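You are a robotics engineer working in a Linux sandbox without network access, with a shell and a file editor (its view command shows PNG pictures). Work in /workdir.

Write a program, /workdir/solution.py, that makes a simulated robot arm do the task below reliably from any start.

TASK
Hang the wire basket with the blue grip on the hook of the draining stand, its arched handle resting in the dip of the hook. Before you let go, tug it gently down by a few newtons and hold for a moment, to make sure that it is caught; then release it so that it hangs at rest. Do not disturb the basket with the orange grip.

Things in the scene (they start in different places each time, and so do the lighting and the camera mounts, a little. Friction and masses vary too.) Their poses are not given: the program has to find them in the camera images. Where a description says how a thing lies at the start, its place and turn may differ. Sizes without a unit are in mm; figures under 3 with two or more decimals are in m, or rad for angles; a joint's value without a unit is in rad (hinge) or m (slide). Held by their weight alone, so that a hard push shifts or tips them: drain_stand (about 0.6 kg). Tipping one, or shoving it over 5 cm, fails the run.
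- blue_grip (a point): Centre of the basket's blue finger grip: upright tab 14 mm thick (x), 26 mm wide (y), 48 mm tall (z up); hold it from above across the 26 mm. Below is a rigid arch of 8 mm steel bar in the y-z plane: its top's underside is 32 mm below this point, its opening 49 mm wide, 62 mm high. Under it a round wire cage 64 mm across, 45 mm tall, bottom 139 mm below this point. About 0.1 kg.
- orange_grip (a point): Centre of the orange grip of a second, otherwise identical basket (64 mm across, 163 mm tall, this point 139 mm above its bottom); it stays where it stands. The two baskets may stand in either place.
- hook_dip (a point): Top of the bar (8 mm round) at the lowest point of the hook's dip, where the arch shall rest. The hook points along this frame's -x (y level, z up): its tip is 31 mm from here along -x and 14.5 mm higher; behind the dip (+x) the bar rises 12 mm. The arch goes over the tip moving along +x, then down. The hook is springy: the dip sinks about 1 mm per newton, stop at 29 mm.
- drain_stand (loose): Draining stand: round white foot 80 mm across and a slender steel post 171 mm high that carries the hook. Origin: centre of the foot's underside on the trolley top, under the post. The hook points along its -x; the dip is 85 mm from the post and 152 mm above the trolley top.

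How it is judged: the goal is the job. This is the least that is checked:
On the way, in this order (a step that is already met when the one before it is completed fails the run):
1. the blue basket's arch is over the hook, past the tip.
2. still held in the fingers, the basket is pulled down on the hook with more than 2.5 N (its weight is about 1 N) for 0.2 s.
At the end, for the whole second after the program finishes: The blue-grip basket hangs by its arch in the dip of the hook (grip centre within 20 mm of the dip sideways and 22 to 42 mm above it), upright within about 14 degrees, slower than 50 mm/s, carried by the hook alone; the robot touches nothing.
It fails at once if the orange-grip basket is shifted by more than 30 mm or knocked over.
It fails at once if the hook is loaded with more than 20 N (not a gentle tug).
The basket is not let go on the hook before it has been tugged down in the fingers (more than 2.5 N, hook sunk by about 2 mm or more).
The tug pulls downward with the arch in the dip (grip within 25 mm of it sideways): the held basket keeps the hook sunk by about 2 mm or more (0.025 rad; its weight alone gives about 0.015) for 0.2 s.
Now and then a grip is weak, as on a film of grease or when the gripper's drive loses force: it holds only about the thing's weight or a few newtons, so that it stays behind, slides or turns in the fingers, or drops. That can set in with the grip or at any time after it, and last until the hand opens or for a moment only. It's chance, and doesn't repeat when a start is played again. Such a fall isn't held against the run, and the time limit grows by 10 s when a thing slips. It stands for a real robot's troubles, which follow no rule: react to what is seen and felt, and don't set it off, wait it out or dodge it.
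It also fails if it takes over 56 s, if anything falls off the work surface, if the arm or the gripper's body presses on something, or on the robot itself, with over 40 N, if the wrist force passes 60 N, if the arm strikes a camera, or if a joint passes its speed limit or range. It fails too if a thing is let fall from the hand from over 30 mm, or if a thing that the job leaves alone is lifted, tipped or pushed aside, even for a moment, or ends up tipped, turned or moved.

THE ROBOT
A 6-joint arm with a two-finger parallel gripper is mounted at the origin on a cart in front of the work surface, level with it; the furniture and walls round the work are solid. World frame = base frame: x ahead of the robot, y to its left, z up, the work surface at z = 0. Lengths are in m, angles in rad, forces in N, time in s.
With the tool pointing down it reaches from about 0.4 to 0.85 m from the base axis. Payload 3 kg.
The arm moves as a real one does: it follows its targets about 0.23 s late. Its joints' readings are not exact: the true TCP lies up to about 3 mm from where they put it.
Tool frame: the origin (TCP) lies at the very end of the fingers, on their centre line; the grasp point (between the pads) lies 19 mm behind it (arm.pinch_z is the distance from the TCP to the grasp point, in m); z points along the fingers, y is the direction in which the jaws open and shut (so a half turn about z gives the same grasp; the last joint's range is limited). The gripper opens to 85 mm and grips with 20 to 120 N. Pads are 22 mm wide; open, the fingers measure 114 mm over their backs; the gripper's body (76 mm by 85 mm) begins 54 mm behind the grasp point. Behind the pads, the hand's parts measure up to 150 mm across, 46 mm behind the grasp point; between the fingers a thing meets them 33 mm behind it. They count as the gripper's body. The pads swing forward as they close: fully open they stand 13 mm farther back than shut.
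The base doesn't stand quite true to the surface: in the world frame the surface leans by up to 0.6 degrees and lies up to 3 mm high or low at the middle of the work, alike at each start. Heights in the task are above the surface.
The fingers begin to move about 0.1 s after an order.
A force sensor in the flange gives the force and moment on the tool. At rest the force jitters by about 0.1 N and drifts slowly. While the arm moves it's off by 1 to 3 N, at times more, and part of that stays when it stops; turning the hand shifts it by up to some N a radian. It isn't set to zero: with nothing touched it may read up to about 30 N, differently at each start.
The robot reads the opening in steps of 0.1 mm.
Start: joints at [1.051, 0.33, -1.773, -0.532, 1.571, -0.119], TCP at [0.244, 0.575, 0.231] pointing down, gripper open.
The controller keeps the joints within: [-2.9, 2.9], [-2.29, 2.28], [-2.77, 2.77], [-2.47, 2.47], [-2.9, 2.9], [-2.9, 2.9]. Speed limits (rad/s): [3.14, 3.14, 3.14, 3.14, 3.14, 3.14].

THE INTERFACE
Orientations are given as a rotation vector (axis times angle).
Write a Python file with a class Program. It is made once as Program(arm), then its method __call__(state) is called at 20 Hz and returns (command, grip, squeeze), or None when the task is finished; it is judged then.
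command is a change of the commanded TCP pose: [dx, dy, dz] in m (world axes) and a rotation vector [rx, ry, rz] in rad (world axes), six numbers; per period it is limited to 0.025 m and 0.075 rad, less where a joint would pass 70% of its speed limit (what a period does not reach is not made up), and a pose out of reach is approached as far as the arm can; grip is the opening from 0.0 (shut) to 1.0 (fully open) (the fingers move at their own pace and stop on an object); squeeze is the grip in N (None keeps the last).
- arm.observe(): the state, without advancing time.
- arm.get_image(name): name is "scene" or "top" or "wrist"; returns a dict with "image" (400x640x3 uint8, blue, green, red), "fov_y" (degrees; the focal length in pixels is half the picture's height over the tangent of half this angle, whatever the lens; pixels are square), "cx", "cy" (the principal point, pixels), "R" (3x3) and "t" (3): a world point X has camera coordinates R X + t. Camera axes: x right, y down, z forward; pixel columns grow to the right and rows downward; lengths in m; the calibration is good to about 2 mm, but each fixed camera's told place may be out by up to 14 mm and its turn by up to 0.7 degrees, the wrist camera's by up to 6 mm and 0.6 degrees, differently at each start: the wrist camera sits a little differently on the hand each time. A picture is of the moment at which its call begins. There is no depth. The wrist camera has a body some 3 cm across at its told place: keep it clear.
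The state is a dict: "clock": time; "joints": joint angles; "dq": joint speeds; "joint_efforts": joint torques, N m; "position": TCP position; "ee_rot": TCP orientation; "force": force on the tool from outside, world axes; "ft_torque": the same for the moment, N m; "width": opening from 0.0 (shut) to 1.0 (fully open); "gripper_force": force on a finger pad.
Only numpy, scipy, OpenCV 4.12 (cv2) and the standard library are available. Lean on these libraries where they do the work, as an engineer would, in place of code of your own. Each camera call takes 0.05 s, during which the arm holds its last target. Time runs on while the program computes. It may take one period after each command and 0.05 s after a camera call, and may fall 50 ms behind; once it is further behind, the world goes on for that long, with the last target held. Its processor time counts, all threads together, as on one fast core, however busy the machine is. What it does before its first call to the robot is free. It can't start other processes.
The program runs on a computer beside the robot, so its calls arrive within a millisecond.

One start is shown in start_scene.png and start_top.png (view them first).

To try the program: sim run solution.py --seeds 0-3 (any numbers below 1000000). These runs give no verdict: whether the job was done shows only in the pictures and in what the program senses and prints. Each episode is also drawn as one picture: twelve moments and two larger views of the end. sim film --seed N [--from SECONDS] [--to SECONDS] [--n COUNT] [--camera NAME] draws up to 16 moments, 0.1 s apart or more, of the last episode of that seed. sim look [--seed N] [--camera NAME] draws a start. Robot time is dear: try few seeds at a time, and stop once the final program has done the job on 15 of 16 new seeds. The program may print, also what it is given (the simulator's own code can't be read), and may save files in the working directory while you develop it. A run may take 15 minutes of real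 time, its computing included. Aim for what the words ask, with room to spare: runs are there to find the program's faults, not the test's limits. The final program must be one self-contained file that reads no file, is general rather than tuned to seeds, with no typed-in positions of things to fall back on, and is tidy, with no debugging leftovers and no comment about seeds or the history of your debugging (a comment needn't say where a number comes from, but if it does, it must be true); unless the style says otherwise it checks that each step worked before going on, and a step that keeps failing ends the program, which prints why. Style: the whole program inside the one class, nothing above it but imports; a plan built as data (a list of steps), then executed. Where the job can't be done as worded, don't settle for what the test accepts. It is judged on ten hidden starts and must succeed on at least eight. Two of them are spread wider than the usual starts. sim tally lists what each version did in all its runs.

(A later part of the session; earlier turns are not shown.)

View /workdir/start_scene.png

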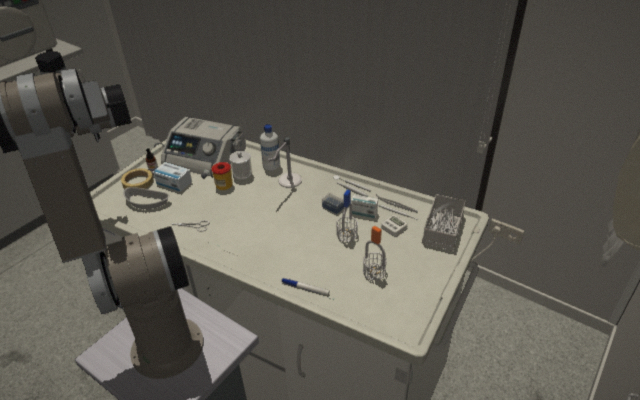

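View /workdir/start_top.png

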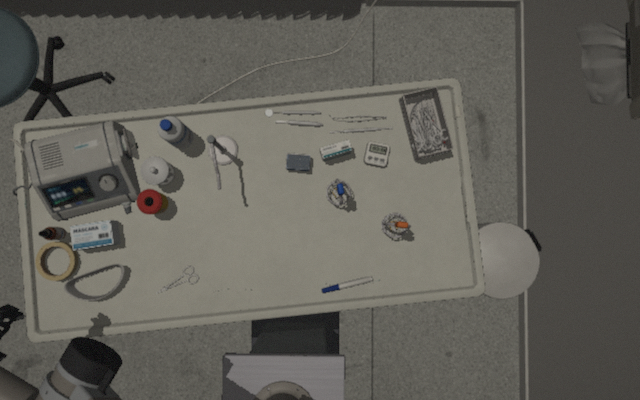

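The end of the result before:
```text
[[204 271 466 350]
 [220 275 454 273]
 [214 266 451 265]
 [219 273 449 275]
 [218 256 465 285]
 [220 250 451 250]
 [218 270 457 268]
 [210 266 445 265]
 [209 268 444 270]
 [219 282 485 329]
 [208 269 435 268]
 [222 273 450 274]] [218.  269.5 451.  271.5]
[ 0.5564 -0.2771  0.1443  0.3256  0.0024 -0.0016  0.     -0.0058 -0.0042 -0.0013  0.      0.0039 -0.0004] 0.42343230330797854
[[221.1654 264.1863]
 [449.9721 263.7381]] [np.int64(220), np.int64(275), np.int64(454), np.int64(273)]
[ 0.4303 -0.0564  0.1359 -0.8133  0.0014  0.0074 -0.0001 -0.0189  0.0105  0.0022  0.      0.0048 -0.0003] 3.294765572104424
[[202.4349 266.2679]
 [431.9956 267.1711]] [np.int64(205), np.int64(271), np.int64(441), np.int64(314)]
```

```bash
cd /workdir; cat > c5.py <<'E'
import cv2,numpy as np,pickle
rows=[]
for i in (0,1):
  V,L=pickle.load(open(f'd/w_{i}.pkl','rb'))
  a=[v['image'][170:310,270:400] for v in V[3:]]
  im=np.hstack(a);f=im.astype('f4');bl=(f[...,0]-f[...,2])/(f[...,0]+f[...,2]+10)
  rows+=[cv2.convertScaleAbs(im,alpha=1.7),cv2.cvtColor(np.clip(bl*300+50,0,255).astype('u1'),8)]
  print(np.array([[s['clock'],s['position'][2]*1000,*s['force']] for s in L[-62:-10:2]]).round(2))
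cv2.imwrite('m.png',cv2.resize(np.vstack(rows),None,fx=2.5,fy=2.5))
E
python3 c5.py
```

View /workdir/m.png

```text
[[  9.85 220.89   7.95   5.53 -12.4 ]
 [  9.95 220.88   7.85   4.88 -13.31]
 [ 10.05 220.87   7.95   5.72 -13.04]
 [ 10.15 220.87   8.84   4.84 -12.97]
 [ 10.25 220.89   7.88   4.04 -12.94]
 [ 10.35 220.88   8.19   3.63 -12.93]
 [ 10.45 220.88   8.21   4.5  -13.2 ]
 [ 10.6  220.87   8.52   4.46 -12.66]
 [ 10.7  220.55   8.4    4.52 -12.47]
 [ 10.8  217.9    8.06   3.62 -11.88]
 [ 10.9  210.     8.97   3.69 -12.8 ]
 [ 11.   199.16   8.39   3.93 -13.57]
 [ 11.1  189.97   8.04   2.79 -13.47]
 [ 11.2  184.69   7.75   4.18 -13.49]
 [ 11.3  182.37   7.48   3.66 -12.71]
 [ 11.4  181.39   7.71   3.81 -12.52]
 [ 11.5  180.96   7.87   4.04 -13.22]
 [ 11.65 180.75   8.05   4.3  -12.53]
 [ 11.75 180.74   8.23   3.83 -12.67]
 [ 11.85 181.13   7.78   3.42 -14.75]
 [ 11.95 191.81   9.6    3.28 -13.85]
 [ 12.05 203.26   7.89   4.11 -13.94]
 [ 12.15 211.77   9.23   3.63 -13.36]
 [ 12.25 216.37   7.83   4.7  -12.92]
 [ 12.35 218.49   8.02   4.44 -12.92]
 [ 12.45 219.5    7.84   3.98 -13.37]]
[[  9.35 220.27  -1.85  -8.05  -3.01]
 [  9.45 220.26  -1.76  -7.6   -3.02]
 [  9.55 220.26  -1.69  -6.96  -2.95]
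 [  9.65 220.26  -1.84  -7.81  -2.75]
 [  9.75 220.26  -2.7   -7.19  -2.24]
 [  9.85 220.26  -3.21  -7.67  -2.98]
 [  9.95 220.27  -3.26  -7.68  -3.56]
 [ 10.1  220.27  -2.96  -7.65  -3.61]
 [ 10.2  220.23  -1.61  -8.18  -1.73]
 [ 10.3  218.54  -1.93  -7.77  -2.58]
 [ 10.4  210.94  -2.28  -7.7   -2.81]
 [ 10.5  200.7   -1.92  -7.18  -3.27]
 [ 10.6  191.77  -1.44  -7.32  -3.98]
 [ 10.7  186.44  -2.74  -7.56  -3.12]
 [ 10.8  183.51  -2.55  -7.61  -2.78]
 [ 10.9  182.    -1.96  -7.41  -2.67]
 [ 11.   181.27  -2.31  -7.67  -3.18]
 [ 11.15 180.86  -2.25  -7.28  -3.53]
 [ 11.25 180.86  -1.53  -7.74  -3.08]
 [ 11.35 182.87  -2.03  -7.09  -4.93]
 [ 11.45 192.13  -2.15  -7.99  -3.72]
 [ 11.55 202.09  -2.53  -7.38  -2.91]
 [ 11.65 209.35  -2.56  -8.28  -3.7 ]
 [ 11.75 214.35  -2.56  -7.01  -3.89]
 [ 11.85 217.29  -2.94  -8.45  -2.87]
 [ 11.95 218.83  -2.51  -8.05  -3.59]]
```

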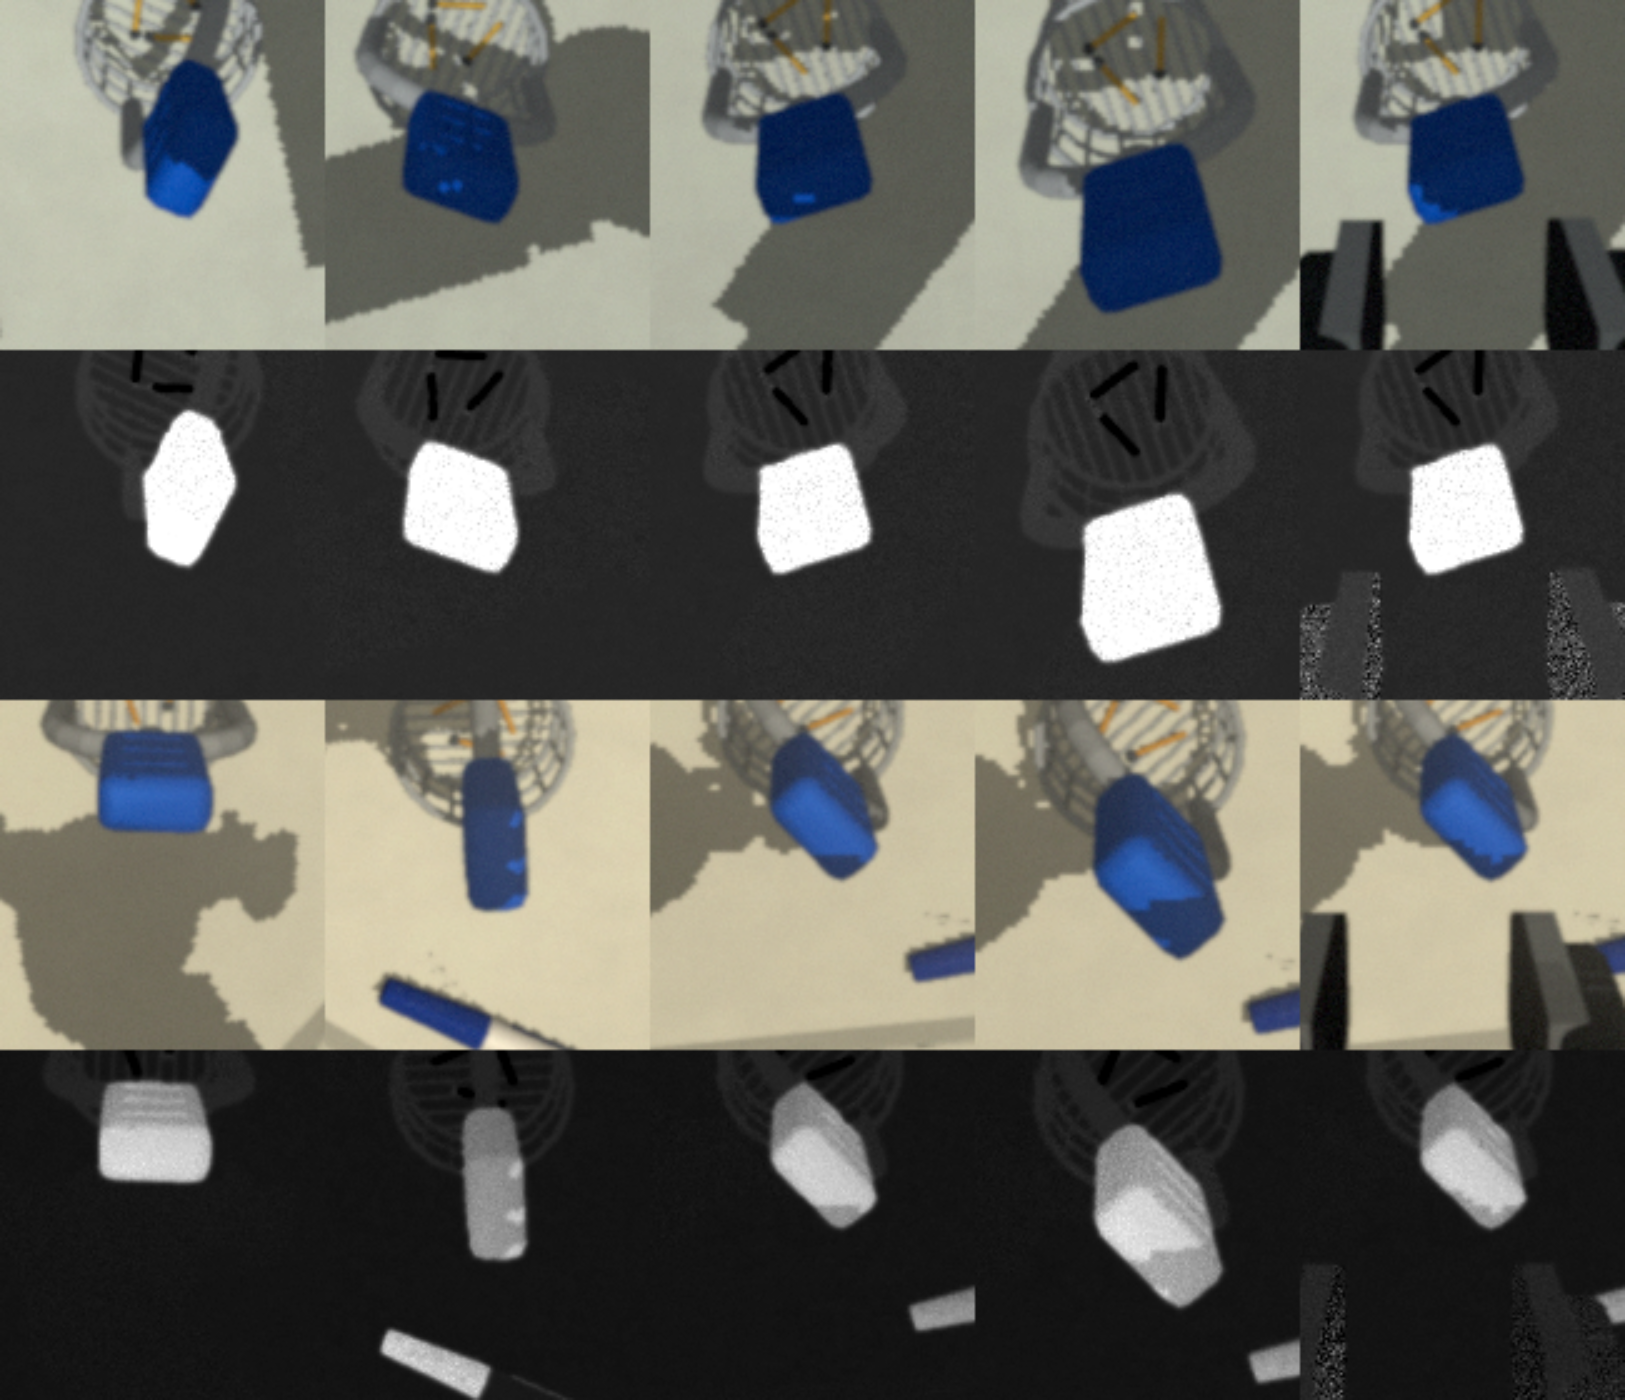

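```bash
cd /workdir; cat > solution.py <<'E'
import cv2
import numpy as np
from scipy import ndimage, optimize
from scipy.spatial.transform import Rotation


class Program:
    """Hangs the blue-grip basket on the stand's hook, tugs it and lets it go.

    The plan is a list of steps. A step is a generator that yields one arm command per
    period and raises Fault when its check fails. A pose is (x, y, z, yaw).
    """

    class Fault(Exception):
        """A step's check has failed."""

    # Basket, from the centre of its grip.
    TAB_HALF = np.array([0.007, 0.013, 0.024])
    TAB_ROUNDING = 0.004
    GRIP_HEIGHT = 0.139
    ARCH_DROP = 0.032
    WEIGHT = 1.0

    # Stand, from the centre of its foot.
    FOOT_RADIUS = 0.040
    POST_RADIUS = 0.006
    CAP_RADIUS = 0.0095
    POST_HEIGHT = 0.171
    BAR_RADIUS = 0.004
    BAR_AXIS = np.array([[-0.014, 0, 0.160], [-0.062, 0, 0.160], [-0.085, 0, 0.148], [-0.116, 0, 0.1625]])
    DIP = np.array([-0.085, 0, 0.152])
    TIP_REACH = 0.031
    HOOK_STIFFNESS = 1000.0

    # Hand and motion.
    FULL_OPENING = 0.085
    WORK_OPENING = 0.056
    SQUEEZE = 60.0
    LOOK_HEIGHT = 0.225
    CARRY_LIFT = 0.018
    THREAD_LIFT = 0.027
    STANDOFF = 0.032
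    TUG = 3.7
    MAX_TRIES = 4
    UP = np.array([0.0, 0.0, 1.0])

    def __init__(self, arm):
        self.arm = arm
        # Each entry: the step, and the step to go back to when it fails.
        self.plan = [
            (self.survey, self.survey),
            (self.inspect_stand, self.inspect_stand),
            (self.inspect_basket, self.survey),
            (self.grasp, self.inspect_basket),
            (self.carry, self.inspect_basket),
            (self.thread, self.inspect_basket),
            (self.tug, self.inspect_basket),
            (self.release, self.inspect_basket),
            (self.check_hanging, self.inspect_basket),
        ]
        self.state = None
        self.target = None
        self.opening = self.FULL_OPENING
        self.mount = np.zeros(6)
        self.calibrated = False
        self.stand = None
        self.basket = None
        self.in_hand = None
        self.runner = self.execute()

    def __call__(self, state):
        self.state = state
        command = next(self.runner, None)
        if command is None:
            return None
        return command, self.opening / self.FULL_OPENING, self.SQUEEZE

    def execute(self):
        """Run the plan; after a failed step, make safe and go back to where the plan says."""
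        axes = Rotation.from_rotvec(self.state["ee_rot"])
        x_axis = axes.apply([1, 0, 0])
        self.target = np.r_[self.state["position"], np.arctan2(x_axis[1], x_axis[0])]
        steps = [step for step, _ in self.plan]
        failures = [0] * len(steps)
        index = 0
        while index < len(steps):
            step, fallback = self.plan[index]
            try:
                yield from step()
                self.say(f"{step.__name__}: done")
                index += 1
            except self.Fault as fault:
                self.say(f"{step.__name__}: {fault}")
                failures[index] += 1
                yield from self.make_safe()
                if failures[index] >= self.MAX_TRIES:
                    self.say(f"giving up, {step.__name__} keeps failing: {fault}")
                    return
                index = steps.index(fallback)

    def say(self, text):
        print(f"{self.state['clock']:5.1f} s  {text}")

    # ------------------------------------------------------------------ steps

    def survey(self):
        """Find the stand and both baskets roughly, in the fixed cameras."""
        if self.basket is not None:
            # The arm hides the baskets, so it first moves aside, over the stand.
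            yield from self.move(self.look_pose(self.place(self.stand, self.DIP), self.stand[3], 0.08))
        yield from self.wait(0.05)
        top, scene = self.arm.get_image("top"), self.arm.get_image("scene")
        self.basket = self.find_grip(top, scene, "blue")
        if self.stand is None:
            self.orange = self.find_grip(top, scene, "orange")
            self.stand_guesses = self.find_stand(top, scene)
            self.clutter = self.clutter_map(top)

    def inspect_stand(self):
        """Measure the stand from two sides with the wrist camera."""
        if self.stand is not None:
            self.stand_guesses = [self.stand]
        if not self.stand_guesses:
            raise self.Fault("no stand in sight")
        stand = self.stand_guesses.pop(0)
        yield from self.rise()
        side = np.sign(np.dot(self.target[:3] - stand[:3], self.axes(stand[3])[1]))
        views = []
        for offset in (0.045 * side, -0.045 * side):
            dip = self.place(stand, self.DIP)
            yield from self.move(self.look_pose(dip, stand[3], offset, back=0.015), speed=0.4)
            views.append(self.wrist_view())
            stand, score = self.fit_stand(views[-1:], self.search_stand(views[-1], stand))
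            if score < 0.3:
                raise self.Fault(f"the stand is not where it seemed (match {score:.2f})")
        self.stand_views = views
        self.stand, _ = self.fit_stand(views, stand)

    def inspect_basket(self):
        """Measure the blue grip with the wrist camera.

        The first time, two pictures with the hand turned differently also give the camera's
        true place on the hand, with which the stand is fitted again.
        """
        yield from self.rise()
        yaw = self.facing(self.basket[3], self.basket)
        first_yaw = self.target[3] if self.calibrated else yaw + np.copysign(0.9, self.target[3] - yaw)
        yield from self.move(self.look_pose(self.basket, first_yaw, fold=False), speed=0.4)
        views = [self.wrist_view()]
        basket, _ = self.fit_tab(views, self.basket, search=True)
        yaw = self.facing(basket[3], basket)
        if not self.calibrated and abs(yaw - first_yaw) < 0.6:
            yield from self.move(self.look_pose(basket, yaw + np.copysign(0.9, first_yaw - yaw), fold=False))
            views.append(self.wrist_view())
        yield from self.move(np.r_[basket[:2], basket[2] + 0.05, yaw])
        views.append(self.wrist_view())
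        self.basket, self.mount = self.fit_tab(views, basket, calibrate=not self.calibrated)
        if not self.calibrated:
            self.calibrated = True
            self.stand, score = self.fit_stand(self.stand_views, self.stand)
            self.say(f"stand at {self.stand.round(4)}, match {score:.2f}")
        self.say(f"blue grip at {self.basket.round(4)}")

    def grasp(self):
        """Close the fingers on the middle of the tab, across its width."""
        pose = np.r_[self.basket[:3] - self.arm.pinch_z * self.UP, self.facing(self.basket[3], self.basket)]
        self.opening = self.WORK_OPENING
        yield from self.move(pose + [0, 0, 0.055, 0], settle=False)
        yield from self.move(pose, speed=0.1, max_force=8.0)
        self.opening = 0.0
        yield from self.wait_for_fingers()
        if abs(self.gap() - 2 * self.TAB_HALF[1]) > 0.004:
            raise self.Fault(f"the fingers closed to {self.gap() * 1000:.0f} mm")
        self.in_hand = self.tab_rows()
        self.table_level = min(self.target[2], self.stand[2] + self.GRIP_HEIGHT - self.arm.pinch_z + 0.004)
        if self.in_hand is None:
            raise self.Fault("the tab is not between the fingers")

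    def carry(self):
        """Bring the basket in front of the hook, low enough to stay upright if it slips."""
        if self.over_hook():
            return
        height = self.target[2] + self.CARRY_LIFT
        yield from self.move(np.r_[self.target[:2], height, self.target[3]], speed=0.06, watch=True)
        goal = self.hook_pose(-self.TIP_REACH - self.STANDOFF, 0.0)
        goal[2] = height
        yield from self.follow(self.route(self.target, goal), speed=0.14, watch=True, max_force=10.0)

    def thread(self):
        """Raise the arch to the hook's tip, pass it over and stop just above the dip."""
        if not self.over_hook():
            before_tip = self.hook_pose(-self.TIP_REACH - self.STANDOFF, self.THREAD_LIFT)
            yield from self.move(before_tip, speed=0.12, watch=True, settle=False)
            try:
                yield from self.move(self.hook_pose(-0.004, self.THREAD_LIFT), speed=0.08, watch=True,
                                     settle=False, max_force=5.0)
            except self.Fault as fault:
                if not (self.over_hook() and self.holding()):
                    raise
                self.say(f"thread: {fault}, but the arch is over the hook")
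        yield from self.move(self.hook_pose(0.0, 0.008), speed=0.04)

    def tug(self):
        """Press the arch into the dip until the hook pushes back with the tug force, and hold."""
        free = yield from self.mean_force(0.4)
        # A basket that has slid down already rests its weight on the hook.
        wanted = self.TUG - (self.WEIGHT if self.slip() > 12 else 0.0)
        lowest = self.hook_pose(0.0, -0.022)[2]
        loads = [0.0] * 3
        while np.mean(loads[-3:]) < 1.3:
            if self.target[2] < lowest or not self.holding():
                raise self.Fault("the hook did not catch the basket")
            yield self.step_to(self.target - [0, 0, 0.0003, 0])
            loads.append(self.state["force"][2] - free)
        held_since = None
        for _ in range(24):
            load = (yield from self.mean_force(0.25)) - free
            if self.target[2] < lowest or not self.holding():
                break
            if abs(load - wanted) < 0.35:
                held_since = held_since or self.state["clock"]
                if self.state["clock"] - held_since > 0.45:
                    self.say(f"tugged with {load:.1f} N")
                    self.tug_load = load
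                    return
            else:
                held_since = None
                sink = np.clip(0.8 * (wanted - load) / self.HOOK_STIFFNESS, -0.002, 0.002)
                yield self.step_to(self.target - [0, 0, sink, 0])
                yield from self.wait(0.25)
        raise self.Fault("the hook did not take the tug")

    def release(self):
        """Ease off until the hook carries just the basket's weight, open and withdraw upward."""
        ease = (self.tug_load - self.WEIGHT) / self.HOOK_STIFFNESS
        yield from self.move(self.target + [0, 0, ease, 0], speed=0.02)
        yield from self.let_go()
        self.basket = np.r_[self.place(self.stand, self.DIP) + self.ARCH_DROP * self.UP, self.target[3]]
        yield from self.move(self.target + [0, 0, 0.07, 0], speed=0.1)

    def check_hanging(self):
        """See that the grip stands still, above the dip."""
        expected = self.basket
        seen, _ = self.fit_tab([self.wrist_view()], expected)
        for _ in range(12):
            earlier = seen
            yield from self.wait(0.2)
            seen, _ = self.fit_tab([self.wrist_view()], earlier)
            if np.linalg.norm(seen[:2] - earlier[:2]) < 0.001:
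                break
        miss = seen[:3] - expected[:3]
        self.say(f"grip hangs {(miss * 1000).round(1)} mm from its place")
        if np.linalg.norm(miss[:2]) > 0.015 or abs(miss[2]) > 0.012:
            self.basket = seen
            raise self.Fault("the basket does not hang in the dip")

    def make_safe(self):
        """Put down whatever is in the hand, open it and rise."""
        yield from self.wait(0.3)
        if self.in_hand is not None:
            if self.holding() and self.over_hook():
                yield from self.move(self.hook_pose(0.0, self.THREAD_LIFT), speed=0.06)
                if self.holding() and self.slip() < 12:
                    yield from self.move(self.hook_pose(-self.TIP_REACH - self.STANDOFF, self.THREAD_LIFT), speed=0.08)
            if self.holding() and not self.over_hook():
                try:
                    yield from self.move(np.r_[self.target[:2], self.table_level, self.target[3]],
                                         speed=0.04, max_force=4.0)
                except self.Fault:
                    self.say("the basket has touched down")
            height = self.DIP[2] + self.ARCH_DROP if self.over_hook() else self.GRIP_HEIGHT
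            self.basket = np.r_[self.target[:2], height, self.target[3]]
        if self.opening < self.WORK_OPENING:
            yield from self.let_go()
        yield from self.rise()

    # ------------------------------------------------------------------ geometry

    @staticmethod
    def axes(yaw):
        """Rows: the x, y and z axes of a frame turned by yaw."""
        c, s = np.cos(yaw), np.sin(yaw)
        return np.array([[c, s, 0], [-s, c, 0], [0, 0, 1]])

    def place(self, pose, points):
        """World coordinates of points given in the frame of a pose."""
        return pose[:3] + points @ self.axes(pose[3])

    @staticmethod
    def facing(yaw, point):
        """Of the two hand yaws half a turn apart, the one with the camera away from the base."""
        radial = np.arctan2(point[1], point[0])
        return radial + (yaw - radial + np.pi / 2) % np.pi - np.pi / 2

    def look_pose(self, point, yaw, side=0.0, back=0.0, fold=True):
        """Hand pose for a wrist picture of a point."""
        yaw = self.facing(yaw, point) if fold else yaw
        spot = self.place(np.r_[point[:3], yaw], np.array([-back, side, 0]))
        return np.r_[spot[:2], max(self.LOOK_HEIGHT, point[2] + 0.07), yaw]

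    def hook_pose(self, along, above):
        """Hand pose that puts the underside of the arch at an offset from the dip."""
        point = self.place(self.stand, self.DIP + [along, 0, above + self.ARCH_DROP - self.arm.pinch_z])
        return np.r_[point, self.facing(self.stand[3], point)]

    def over_hook(self):
        """Whether the hand is where a held arch is past the hook's tip."""
        along, side, above = self.axes(self.stand[3]) @ (self.state["position"] - self.hook_pose(0.0, 0.0)[:3])
        return -self.TIP_REACH < along < 0.07 and abs(side) < 0.025 and above > -0.03

    def route(self, start, goal):
        """Way over the table, through one corner, clear of the orange basket, the stand and clutter."""
        shifts = np.mgrid[-0.2:0.201:0.015, -0.2:0.201:0.015].reshape(2, -1).T
        corners = (start[:2] + goal[:2]) / 2 + shifts
        s = np.linspace(0, 1, 41)[:, None]
        # Quadratic Bezier curves, one for each corner.
        curves = (1 - s) ** 2 * start[:2] + 2 * s * (1 - s) * corners[:, None] + s ** 2 * goal[:2]
        local = (curves - self.stand[:2]) @ self.axes(self.stand[3])[:2, :2].T
        to_hook = np.hypot(local[..., 0] - np.clip(local[..., 0], self.BAR_AXIS[-1, 0], 0), local[..., 1])
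        intrusions = [0.115 - np.linalg.norm(curves - self.orange[:2], axis=-1),
                      0.100 - np.linalg.norm(local, axis=-1),
                      0.060 - to_hook,
                      0.410 - np.linalg.norm(curves, axis=-1)]
        cost = 1 + sum((np.maximum(depth, 0) / 0.006) ** 2 for depth in intrusions)
        cells = (curves - self.grid[0, 0, :2]) / self.CELL
        cost += 15 * ndimage.map_coordinates(self.clutter, np.moveaxis(cells, -1, 0), order=1, mode="nearest")
        lengths = np.linalg.norm(np.diff(curves, axis=1), axis=-1)
        best = curves[np.argmin((cost[:, 1:] * lengths).sum(1))]
        return np.c_[best, start[2:] + s * (goal[2:] - start[2:])]

    # ------------------------------------------------------------------ motion and hand

    def step_to(self, pose):
        """Command that moves the target toward a pose, within the limits of one period."""
        change = pose - self.target
        change /= max(1.0, np.linalg.norm(change[:3]) / 0.024, abs(change[3]) / 0.07)
        self.target = self.target + change
        return np.r_[change[:3], 0.0, 0.0, change[3]]

    def wait(self, seconds):
        for _ in range(round(seconds * 20)):
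            yield np.zeros(6)

    def move(self, pose, speed=0.25, **options):
        yield from self.follow(np.array([self.target, pose]), speed, **options)

    def follow(self, path, speed, settle=True, watch=False, max_force=25.0):
        """Run smoothly along a row of poses at a mean speed, stopping at a bump or, if watched, a slip."""
        steps = np.diff(path, axis=0)
        times = np.maximum(np.linalg.norm(steps[:, :3], axis=1) / speed, abs(steps[:, 3]) / (0.5 if watch else 0.95))
        times = np.r_[0, np.cumsum(times + 1e-6)]
        duration = max(times[-1], 0.2)
        start, force = self.state["clock"], self.state["force"].copy()
        while True:
            u = min((self.state["clock"] + 0.05 - start) / duration, 1.0)
            pose = np.array([np.interp(u * u * (3 - 2 * u) * times[-1], times, column) for column in path.T])
            yield self.step_to(pose)
            if np.linalg.norm(self.state["force"] - force) > max_force:
                yield from self.halt()
                raise self.Fault("bumped into something")
            if watch and (not self.holding() or self.slip() > 8):
                yield from self.halt()
                raise self.Fault("the basket slipped")
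            if u == 1.0 and np.allclose(self.target, path[-1]):
                at_rest = np.abs(self.state["dq"]).max() < 0.025 and self.state["clock"] > start + duration + 0.25
                if not settle or at_rest or self.state["clock"] > start + duration + 1.5:
                    return

    def halt(self):
        """Take back the part of the move that the arm has not made yet."""
        here = np.r_[self.state["position"], self.target[3]]
        while not np.allclose(self.target, here):
            yield self.step_to(here)

    def rise(self):
        if self.target[2] < self.LOOK_HEIGHT:
            yield from self.move(np.r_[self.target[:2], self.LOOK_HEIGHT, self.target[3]], speed=0.15, settle=False)

    def mean_force(self, seconds):
        """Hold still and return the mean upward force on the hand."""
        readings = []
        for command in self.wait(seconds):
            yield command
            readings.append(self.state["force"][2])
        return np.mean(readings)

    def gap(self):
        return self.state["width"] * self.FULL_OPENING

    def holding(self):
        return self.gap() > 0.018

    def wait_for_fingers(self):
        yield from self.wait(0.25)
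        for _ in range(20):
            before = self.gap()
            yield from self.wait(0.1)
            if abs(self.gap() - before) < 0.0003:
                return

    def let_go(self):
        self.in_hand = None
        self.opening = self.WORK_OPENING
        yield from self.wait_for_fingers()

    def tab_rows(self):
        """First and last picture row of the tab between the fingers, or None if it is not there."""
        view = self.wrist_view()
        pinch = self.state["position"] + self.arm.pinch_z * self.UP
        column, row = self.project(view, pinch).round().astype(int)
        strip = self.colour_mask(view["image"], "blue")[:, column - 12:column + 13].mean(1) > 0.6
        runs, count = ndimage.label(ndimage.binary_closing(strip, iterations=2))
        if count == 0:
            return None
        rows = np.flatnonzero(runs == 1 + np.argmax(np.bincount(runs)[1:]))
        return rows[[0, -1]] if len(rows) > 20 and abs(rows.mean() - row) < 80 else None

    def slip(self):
        """How many pixels the tab has moved in the hand since the grasp."""
        rows = self.tab_rows()
        return np.inf if rows is None else np.abs(rows - self.in_hand).max()

    # ------------------------------------------------------------------ cameras

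    def wrist_view(self):
        view = self.arm.get_image("wrist")
        view["hand"] = Rotation.from_rotvec(self.state["ee_rot"]).as_matrix()
        return view

    def camera(self, view, mount=None):
        """Rotation, centre and focal length; a wrist view gets the mount's shift and turn."""
        turn, centre = view["R"], -view["R"].T @ view["t"]
        if "hand" in view:
            mount = self.mount if mount is None else mount
            turn, centre = cv2.Rodrigues(mount[3:])[0] @ turn, centre + view["hand"] @ mount[:3]
        return turn, centre, view["image"].shape[0] / 2 / np.tan(np.radians(view["fov_y"]) / 2)

    def project(self, view, points, mount=None):
        turn, centre, focal = self.camera(view, mount)
        local = (points - centre) @ turn.T
        return local[..., :2] / local[..., 2:] * focal + [view["cx"], view["cy"]]

    def unproject(self, view, pixel, height):
        turn, centre, focal = self.camera(view)
        ray = np.r_[(pixel - [view["cx"], view["cy"]]) / focal, 1] @ turn
        return centre + ray * (height - centre[2]) / ray[2]

    @staticmethod
    def sample(image, pixels):
        return ndimage.map_coordinates(image, [pixels[..., 1], pixels[..., 0]], order=1)

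    @staticmethod
    def colour_mask(image, colour):
        """Strongly blue or orange pixels, once the light's tint is taken out."""
        coarse = image[::8, ::8].reshape(-1, 3)
        brightness = coarse.sum(1)
        white = np.median(coarse[brightness >= np.median(brightness)], axis=0)
        blue, green, red = cv2.split(image.astype(np.float32) * (100 / white).astype(np.float32))
        if colour == "blue":
            return (blue - red > 0.22 * (blue + red) + 7) & (blue > 1.2 * green)
        return (red - blue > 0.3 * (blue + red) + 10) & (green > 1.1 * blue) & (red > 1.35 * green)

    def blobs(self, view, colour, min_area):
        """Outlines of the patches of one colour."""
        mask = self.colour_mask(view["image"], colour).astype(np.uint8)
        outlines, _ = cv2.findContours(mask, cv2.RETR_EXTERNAL, cv2.CHAIN_APPROX_NONE)
        return [outline[:, 0].astype(float) for outline in outlines if cv2.contourArea(outline) >= min_area]

    # ------------------------------------------------------------------ the grips

    def outline_error(self, view, outline, pose, mount=None):
        """Distance in pixels of each outline point from the outline of a tab at a pose."""
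        signs = np.mgrid[-1:2:2, -1:2:2, -1:2:2].reshape(3, -1).T
        corners = self.place(pose, signs * (self.TAB_HALF - self.TAB_ROUNDING))
        turn, centre, focal = self.camera(view, mount)
        radii = self.TAB_ROUNDING * focal / ((corners - centre) @ turn[2])
        normals = np.exp(1j * np.linspace(0, 2 * np.pi, 90, endpoint=False))
        normals = np.array([normals.real, normals.imag])
        extent = (self.project(view, corners, mount) @ normals + radii[:, None]).max(0)
        return (outline @ normals - extent).max(1) + 0.5

    def find_grip(self, top, scene, colour):
        """Rough pose of an upright tab: patches of its colour and shape that agree in both cameras."""
        yaws = np.radians(np.arange(-90, 90, 10))
        best = (np.inf, None)
        for height in (self.GRIP_HEIGHT, self.DIP[2] + self.ARCH_DROP)[:1 if self.stand is None else 2]:
            found = []
            for view in (top, scene):
                found.append([])
                for outline in self.blobs(view, colour, 15):
                    point = self.unproject(view, (outline.min(0) + outline.max(0)) / 2, height)
                    errors = [np.mean(self.outline_error(view, outline, np.r_[point, yaw]) ** 2) for yaw in yaws]
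                    found[-1].append((point, np.array(errors)))
            for top_point, top_errors in found[0]:
                for scene_point, scene_errors in found[1]:
                    errors = top_errors + scene_errors
                    cost = errors.min() + (np.linalg.norm(top_point - scene_point) / 0.04) ** 2
                    if cost < best[0]:
                        best = (cost, np.r_[0.6 * top_point + 0.4 * scene_point, yaws[errors.argmin()]])
        if best[0] > 5.0:
            raise self.Fault(f"no upright {colour} grip in sight")
        return best[1]

    def fit_tab(self, views, guess, search=False, calibrate=False):
        """Pose of the blue tab from its outlines in wrist views, and the camera's mount."""
        outlines = []
        for view in views:
            candidates = self.blobs(view, "blue", 450)
            if not candidates:
                raise self.Fault("the wrist camera does not see the blue grip")
            expected = self.project(view, guess[:3])
            outlines.append(min(candidates, key=lambda outline: np.linalg.norm(outline.mean(0) - expected))[::2])
        start = np.r_[self.unproject(views[-1], outlines[-1].mean(0), guess[2]), guess[3]]

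        def residuals(values):
            mount = values[4:] if calibrate else self.mount
            errors = [self.outline_error(view, outline, values[:4], mount) for view, outline in zip(views, outlines)]
            priors = [(values[2] - guess[2]) / 0.004]
            if calibrate:
                priors += list(mount / ([0.002] * 3 + [0.003] * 3))
            return np.concatenate(errors + [priors])

        starts = [start + [0, 0, 0, turn] for turn in ((0, -1, 1) if search else (0,))]
        fits = [optimize.least_squares(residuals, np.r_[pose, self.mount] if calibrate else pose,
                                       loss="soft_l1", x_scale="jac", ftol=1e-4, max_nfev=30) for pose in starts]
        fit = min(fits, key=lambda result: result.cost)
        misfit = np.percentile(np.abs(fit.fun), 70)
        if misfit > 1.6 or abs(fit.x[2] - guess[2]) > 0.03:
            raise self.Fault(f"the blue patch is not an upright grip (misfit {misfit:.1f} px)")
        return fit.x[:4], fit.x[4:] if calibrate else self.mount

    # ------------------------------------------------------------------ the stand

    CELL = 0.0025
    grid = np.stack(np.meshgrid(np.arange(0.25, 0.95, CELL), np.arange(-0.6, 0.6, CELL), [0.0], indexing="ij"), -1)[:, :, 0]

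    def table_picture(self, view, height):
        """A picture resampled, as log brightness, onto the grid over the table."""
        pixels = self.project(view, self.grid + height * self.UP).astype(np.float32)
        smooth = cv2.GaussianBlur(view["image"].astype(np.float32), (0, 0), 0.6)
        return np.log(cv2.remap(smooth, pixels, None, cv2.INTER_LINEAR, borderMode=cv2.BORDER_REPLICATE) + 10)

    def clutter_map(self, top):
        """For each grid cell, the share of a basket's footprint there that shows strong edges."""
        picture = self.table_picture(top, 0.015)
        edges = cv2.morphologyEx(picture, cv2.MORPH_GRADIENT, np.ones((3, 3))).max(-1) > 0.2
        disc = cv2.getStructuringElement(cv2.MORPH_ELLIPSE, (int(0.1 / self.CELL) | 1,) * 2).astype(np.float32)
        return cv2.filter2D(edges.astype(np.float32), -1, disc / disc.sum())

    def foot_map(self, view):
        """For each grid cell, how well a bright disc the size of the foot fits there."""
        picture = self.table_picture(view, 0.005)
        gx, gy = cv2.Sobel(picture, -1, 0, 1) / 8, cv2.Sobel(picture, -1, 1, 0) / 8
        direction = ((gx + 1j * gy) ** 2).sum(-1)
        direction /= np.abs(direction) + 0.024 ** 2
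        i, j = np.mgrid[-20:21, -20:21] * self.CELL
        radius, angle = np.hypot(i, j), np.arctan2(j, i)
        ring = np.exp(-((radius - self.FOOT_RADIUS) / self.CELL) ** 2)
        rim = (cv2.filter2D(direction.real, -1, ring * np.cos(2 * angle))
               + cv2.filter2D(direction.imag, -1, ring * np.sin(2 * angle))) / ring.sum()
        grey = picture.mean(-1)
        bright = (grey > np.percentile(grey, 75) - 0.15).astype(np.float32)
        disc = (radius < 0.8 * self.FOOT_RADIUS).astype(np.float32)
        return np.maximum(rim, 0) * np.minimum(cv2.filter2D(bright, -1, disc / disc.sum()) / 0.45, 1)

    def line_score(self, view, points, side, contrast):
        """How clearly rows of points lie on a line darker than what is to either side."""
        if "grey" not in view:
            grey = cv2.cvtColor(view["image"], cv2.COLOR_BGR2GRAY).astype(np.float32)
            view["grey"] = np.log(cv2.GaussianBlur(grey, (0, 0), 0.7) + 10)
        left, middle, right = (self.sample(view["grey"], self.project(view, points + k * side)) for k in (-1, 0, 1))
        return np.clip((np.minimum(left, right) - middle) / contrast, 0, 1).mean(-1)

    def bar_points(self, per_piece):
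        """Points along the hook's axis, and its direction at each."""
        s = (np.arange(per_piece)[:, None, None] + 0.5) / per_piece
        pieces = np.diff(self.BAR_AXIS, axis=0)
        return (self.BAR_AXIS[:-1] + s * pieces).reshape(-1, 3), np.tile(pieces, (per_piece, 1))

    def find_stand(self, top, scene):
        """Rough poses of the stand, best first: a white foot under an upright post that has an arm."""
        top_foot, scene_foot = self.foot_map(top), self.foot_map(scene)
        peaks = np.argwhere((top_foot == ndimage.maximum_filter(top_foot, 9)) & (top_foot > 0.1))
        peaks = sorted(map(tuple, peaks), key=lambda peak: -top_foot[peak])[:20]
        post = np.linspace(0.02, 0.16, 12)[:, None] * self.UP
        yaws = np.radians(np.arange(-90, 90, 3))
        frames = np.array([self.axes(yaw) for yaw in yaws])
        bars = self.bar_points(4)[0] @ frames
        guesses = []
        for peak in peaks:
            foot = self.grid[peak]
            if min(np.linalg.norm(foot[:2] - grip[:2]) for grip in (self.basket, self.orange)) < 0.06:
                continue
            # The cameras disagree by a few centimetres, so the scene view is searched round the peak.
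            near = tuple(slice(max(index - 16, 0), index + 17) for index in peak)
            spots = self.grid[near].reshape(-1, 3)
            upright = self.line_score(scene, spots[:, None] + post, 0.013 * scene["R"][0], 0.35) * scene_foot[near].ravel()
            spot = spots[upright.argmax()]
            arm = (self.line_score(top, foot + bars, 0.009 * frames[:, None, 1], 0.12)
                   + self.line_score(scene, spot + bars, 0.011 * scene["R"][1], 0.2))
            guesses.append((top_foot[peak] * upright.max() * (0.5 + arm.max()), np.r_[(foot + spot) / 2, yaws[arm.argmax()]]))
        guesses.sort(key=lambda guess: -guess[0])
        return [pose for _, pose in guesses[:self.MAX_TRIES]]

    def stand_edges(self, part):
        """Edge model of the upright part or the hook: axis points, directions and radii."""
        if part == "hook":
            points, directions = self.bar_points(12)
            radii = np.full(len(points), self.BAR_RADIUS)
        else:
            points = np.linspace(0.03, 0.135, 10)[:, None] * self.UP
            directions, radii = np.tile(self.UP, (10, 1)), np.full(10, self.POST_RADIUS)
        points, directions, radii = np.tile(points, (2, 1)), np.tile(directions, (2, 1)), np.r_[radii, -radii]
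        if part == "upright":
            angles = np.linspace(0, 2 * np.pi, 24, endpoint=False)
            circle = np.c_[np.cos(angles), np.sin(angles), 0 * angles]
            points = np.r_[points, circle * self.CAP_RADIUS + self.POST_HEIGHT * self.UP,
                           circle * self.FOOT_RADIUS + 0.003 * self.UP]
            directions = np.r_[directions, np.tile(np.cross(self.UP, circle), (2, 1))]
            radii = np.r_[radii, np.zeros(48)]
        return points, directions, radii

    def edge_score(self, view, poses, edges, blur):
        """For each pose, how well the model's edges lie on edges of the same direction in the picture."""
        if blur not in view:
            picture = np.log(cv2.GaussianBlur(view["image"].astype(np.float32), (0, 0), blur) + 10)
            gx, gy = cv2.Sobel(picture, -1, 1, 0) / 8, cv2.Sobel(picture, -1, 0, 1) / 8
            cosine, sine = (gx * gx - gy * gy).mean(-1), (2 * gx * gy).mean(-1)
            strength = np.hypot(cosine, sine) + 1e-9
            weight = 1 / np.sqrt(strength) / (np.sqrt(strength) + 0.04 / blur)
            view[blur] = cosine * weight, sine * weight
        points, directions, radii = edges
        frames = np.array([self.axes(yaw) for yaw in poses[:, 3]])
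        points, directions = poses[:, None, :3] + points @ frames, directions @ frames
        across = np.cross(directions, points - self.camera(view)[1])
        points = points + radii[:, None] * across / np.linalg.norm(across, axis=-1, keepdims=True)
        pixels = self.project(view, points)
        along = self.project(view, points + 1e-3 * directions) - pixels
        angle = 2 * np.arctan2(along[..., 1], along[..., 0])
        cosine, sine = (self.sample(image, pixels) for image in view[blur])
        return -(cosine * np.cos(angle) + sine * np.sin(angle)).mean(-1)

    def search_stand(self, view, guess):
        """Best stand pose on a grid round a guess: first the post's place, then the hook's direction."""
        shifts = np.mgrid[-0.04:0.0401:0.002, -0.04:0.0401:0.002].reshape(2, -1).T
        poses = guess + np.c_[shifts, 0 * shifts]
        pose = poses[self.edge_score(view, poses, self.stand_edges("upright"), 1.6).argmax()]
        poses = pose + np.radians(np.arange(-180, 180, 0.7))[:, None] * [0, 0, 0, 1]
        return poses[self.edge_score(view, poses, self.stand_edges("hook"), 1.6).argmax()]

    def fit_stand(self, views, guess):
        """Refined stand pose and its match with the views, from 0 to 1."""
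        edges = [np.concatenate(pair) for pair in zip(self.stand_edges("upright"), self.stand_edges("hook"))]
        pose = guess
        for blur in (1.6, 0.8):
            fit = optimize.minimize(
                lambda values: -np.mean([self.edge_score(view, values[None], edges, blur) for view in views]),
                pose, method="Nelder-Mead",
                options={"initial_simplex": np.r_[[pose], pose + np.diag([0.002, 0.002, 0.004, 0.02])],
                         "xatol": 3e-4, "fatol": 1e-3})
            pose = fit.x
        return pose, -fit.fun
E
cat > off.py <<'E'
import numpy as np,cv2,pickle,glob,time
from scipy.spatial.transform import Rotation as Ro
from solution import Program
np.set_printoptions(precision=4,suppress=True,linewidth=150)
for i,f in enumerate(sorted(glob.glob('d/start*'))):
    d=pickle.load(open(f,'rb'));P=Program(None);t=time.time()
    P.basket=P.find_grip(d['top'],d['scene'],'blue');P.orange=P.find_grip(d['top'],d['scene'],'orange')
    g=P.find_stand(d['top'],d['scene']);P.clutter_map(d['top']);print(i,P.basket,P.orange,g[0],round(time.time()-t,2))
out=[]
for i,B,S in((0,(.565,-.274,.139,0),(.679,.093,0,.1)),(1,(.427,-.045,.139,0),(.674,.196,0,0))):
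    V=pickle.load(open(f'd/w_{i}.pkl','rb'))[0];P=Program(None)
    for v in V:v['hand']=Ro.from_rotvec(v['st']['ee_rot']).as_matrix()
    for v in V[:3]:
        t=time.time();print(P.fit_stand([v],P.search_stand(v,np.array(S))),time.time()-t)
    s,sc=P.fit_stand([V[0],V[2]],P.search_stand(V[0],np.array(S)));print(s,sc)
    t=time.time();b,_=P.fit_tab(V[3:4],np.array(B),search=True);print(b,time.time()-t)
    for sub in ([3,6],[4,6],[3,4,5,6]):
        P.mount=np.zeros(6);t=time.time();b,P.mount=P.fit_tab([V[k] for k in sub],b,calibrate=True);print(b,P.mount,time.time()-t, P.fit_stand([V[0],V[2]],s))
    s,_=P.fit_stand([V[0],V[2]],s)
    for v in V[:3]:
        im=cv2.resize(cv2.convertScaleAbs(v['image'],alpha=1.7),None,fx=3,fy=3,interpolation=2)
        for part in('hook','upright'):
            p,d,r=P.stand_edges(part);p=P.place(s,p);d=d@P.axes(s[3]);a=np.cross(d,p-P.camera(v)[1]);p=p+r[:,None]*a/np.linalg.norm(a,axis=1,keepdims=True)
            for u in P.project(v,p):cv2.circle(im,tuple((u*3+1).round().astype(int)),2,(0,0,255),-1)
        c=int(P.project(v,P.place(s,np.array([0,0,.1])))[0]*3);out.append(im[50:950,c-280:c+280])
cv2.imwrite('m.png',np.vstack([np.hstack(out[:3]),np.hstack(out[3:])]))
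E
OMP_NUM_THREADS=1 python3 off.py
```

View /workdir/m.png

```text
0 [ 0.4276 -0.042   0.139  -0.8727] [ 0.4766 -0.2138  0.139  -0.1745] [0.6738 0.1962 0.     0.    ] 0.64
1 [ 0.5637 -0.2753  0.139   0.3491] [ 0.5417 -0.0982  0.139   0.    ] [0.68   0.0937 0.     0.2094] 0.49
2 [ 0.4181 -0.2396  0.139  -0.5236] [ 0.4756 -0.3214  0.139  -0.1745] [ 0.5763  0.0825  0.     -0.0524] 0.59
3 [ 0.411  -0.3386  0.139  -0.6981] [ 0.5501 -0.0722  0.139  -0.3491] [ 0.5838  0.0662  0.     -0.0524] 0.58
4 [ 0.5614 -0.2381  0.139  -1.0472] [ 0.5044 -0.1108  0.139  -0.1745] [0.6913 0.105  0.     0.    ] 0.59
5 [ 0.4372 -0.1171  0.139   0.6981] [ 0.5618 -0.3061  0.139  -0.5236] [0.5913 0.1712 0.     0.    ] 0.54
Traceback (most recent call last):
  File "/workdir/off.py", line 7, in <module>
    P.basket=P.find_grip(d['top'],d['scene'],'blue');P.orange=P.find_grip(d['top'],d['scene'],'orange')
                                                              ~~~~~~~~~~~^^^^^^^^^^^^^^^^^^^^^^^^^^^^^^
  File "/workdir/solution.py", line 501, in find_grip
    raise self.Fault(f"no upright {colour} grip in sight")
solution.Program.Fault: no upright orange grip in sight
```

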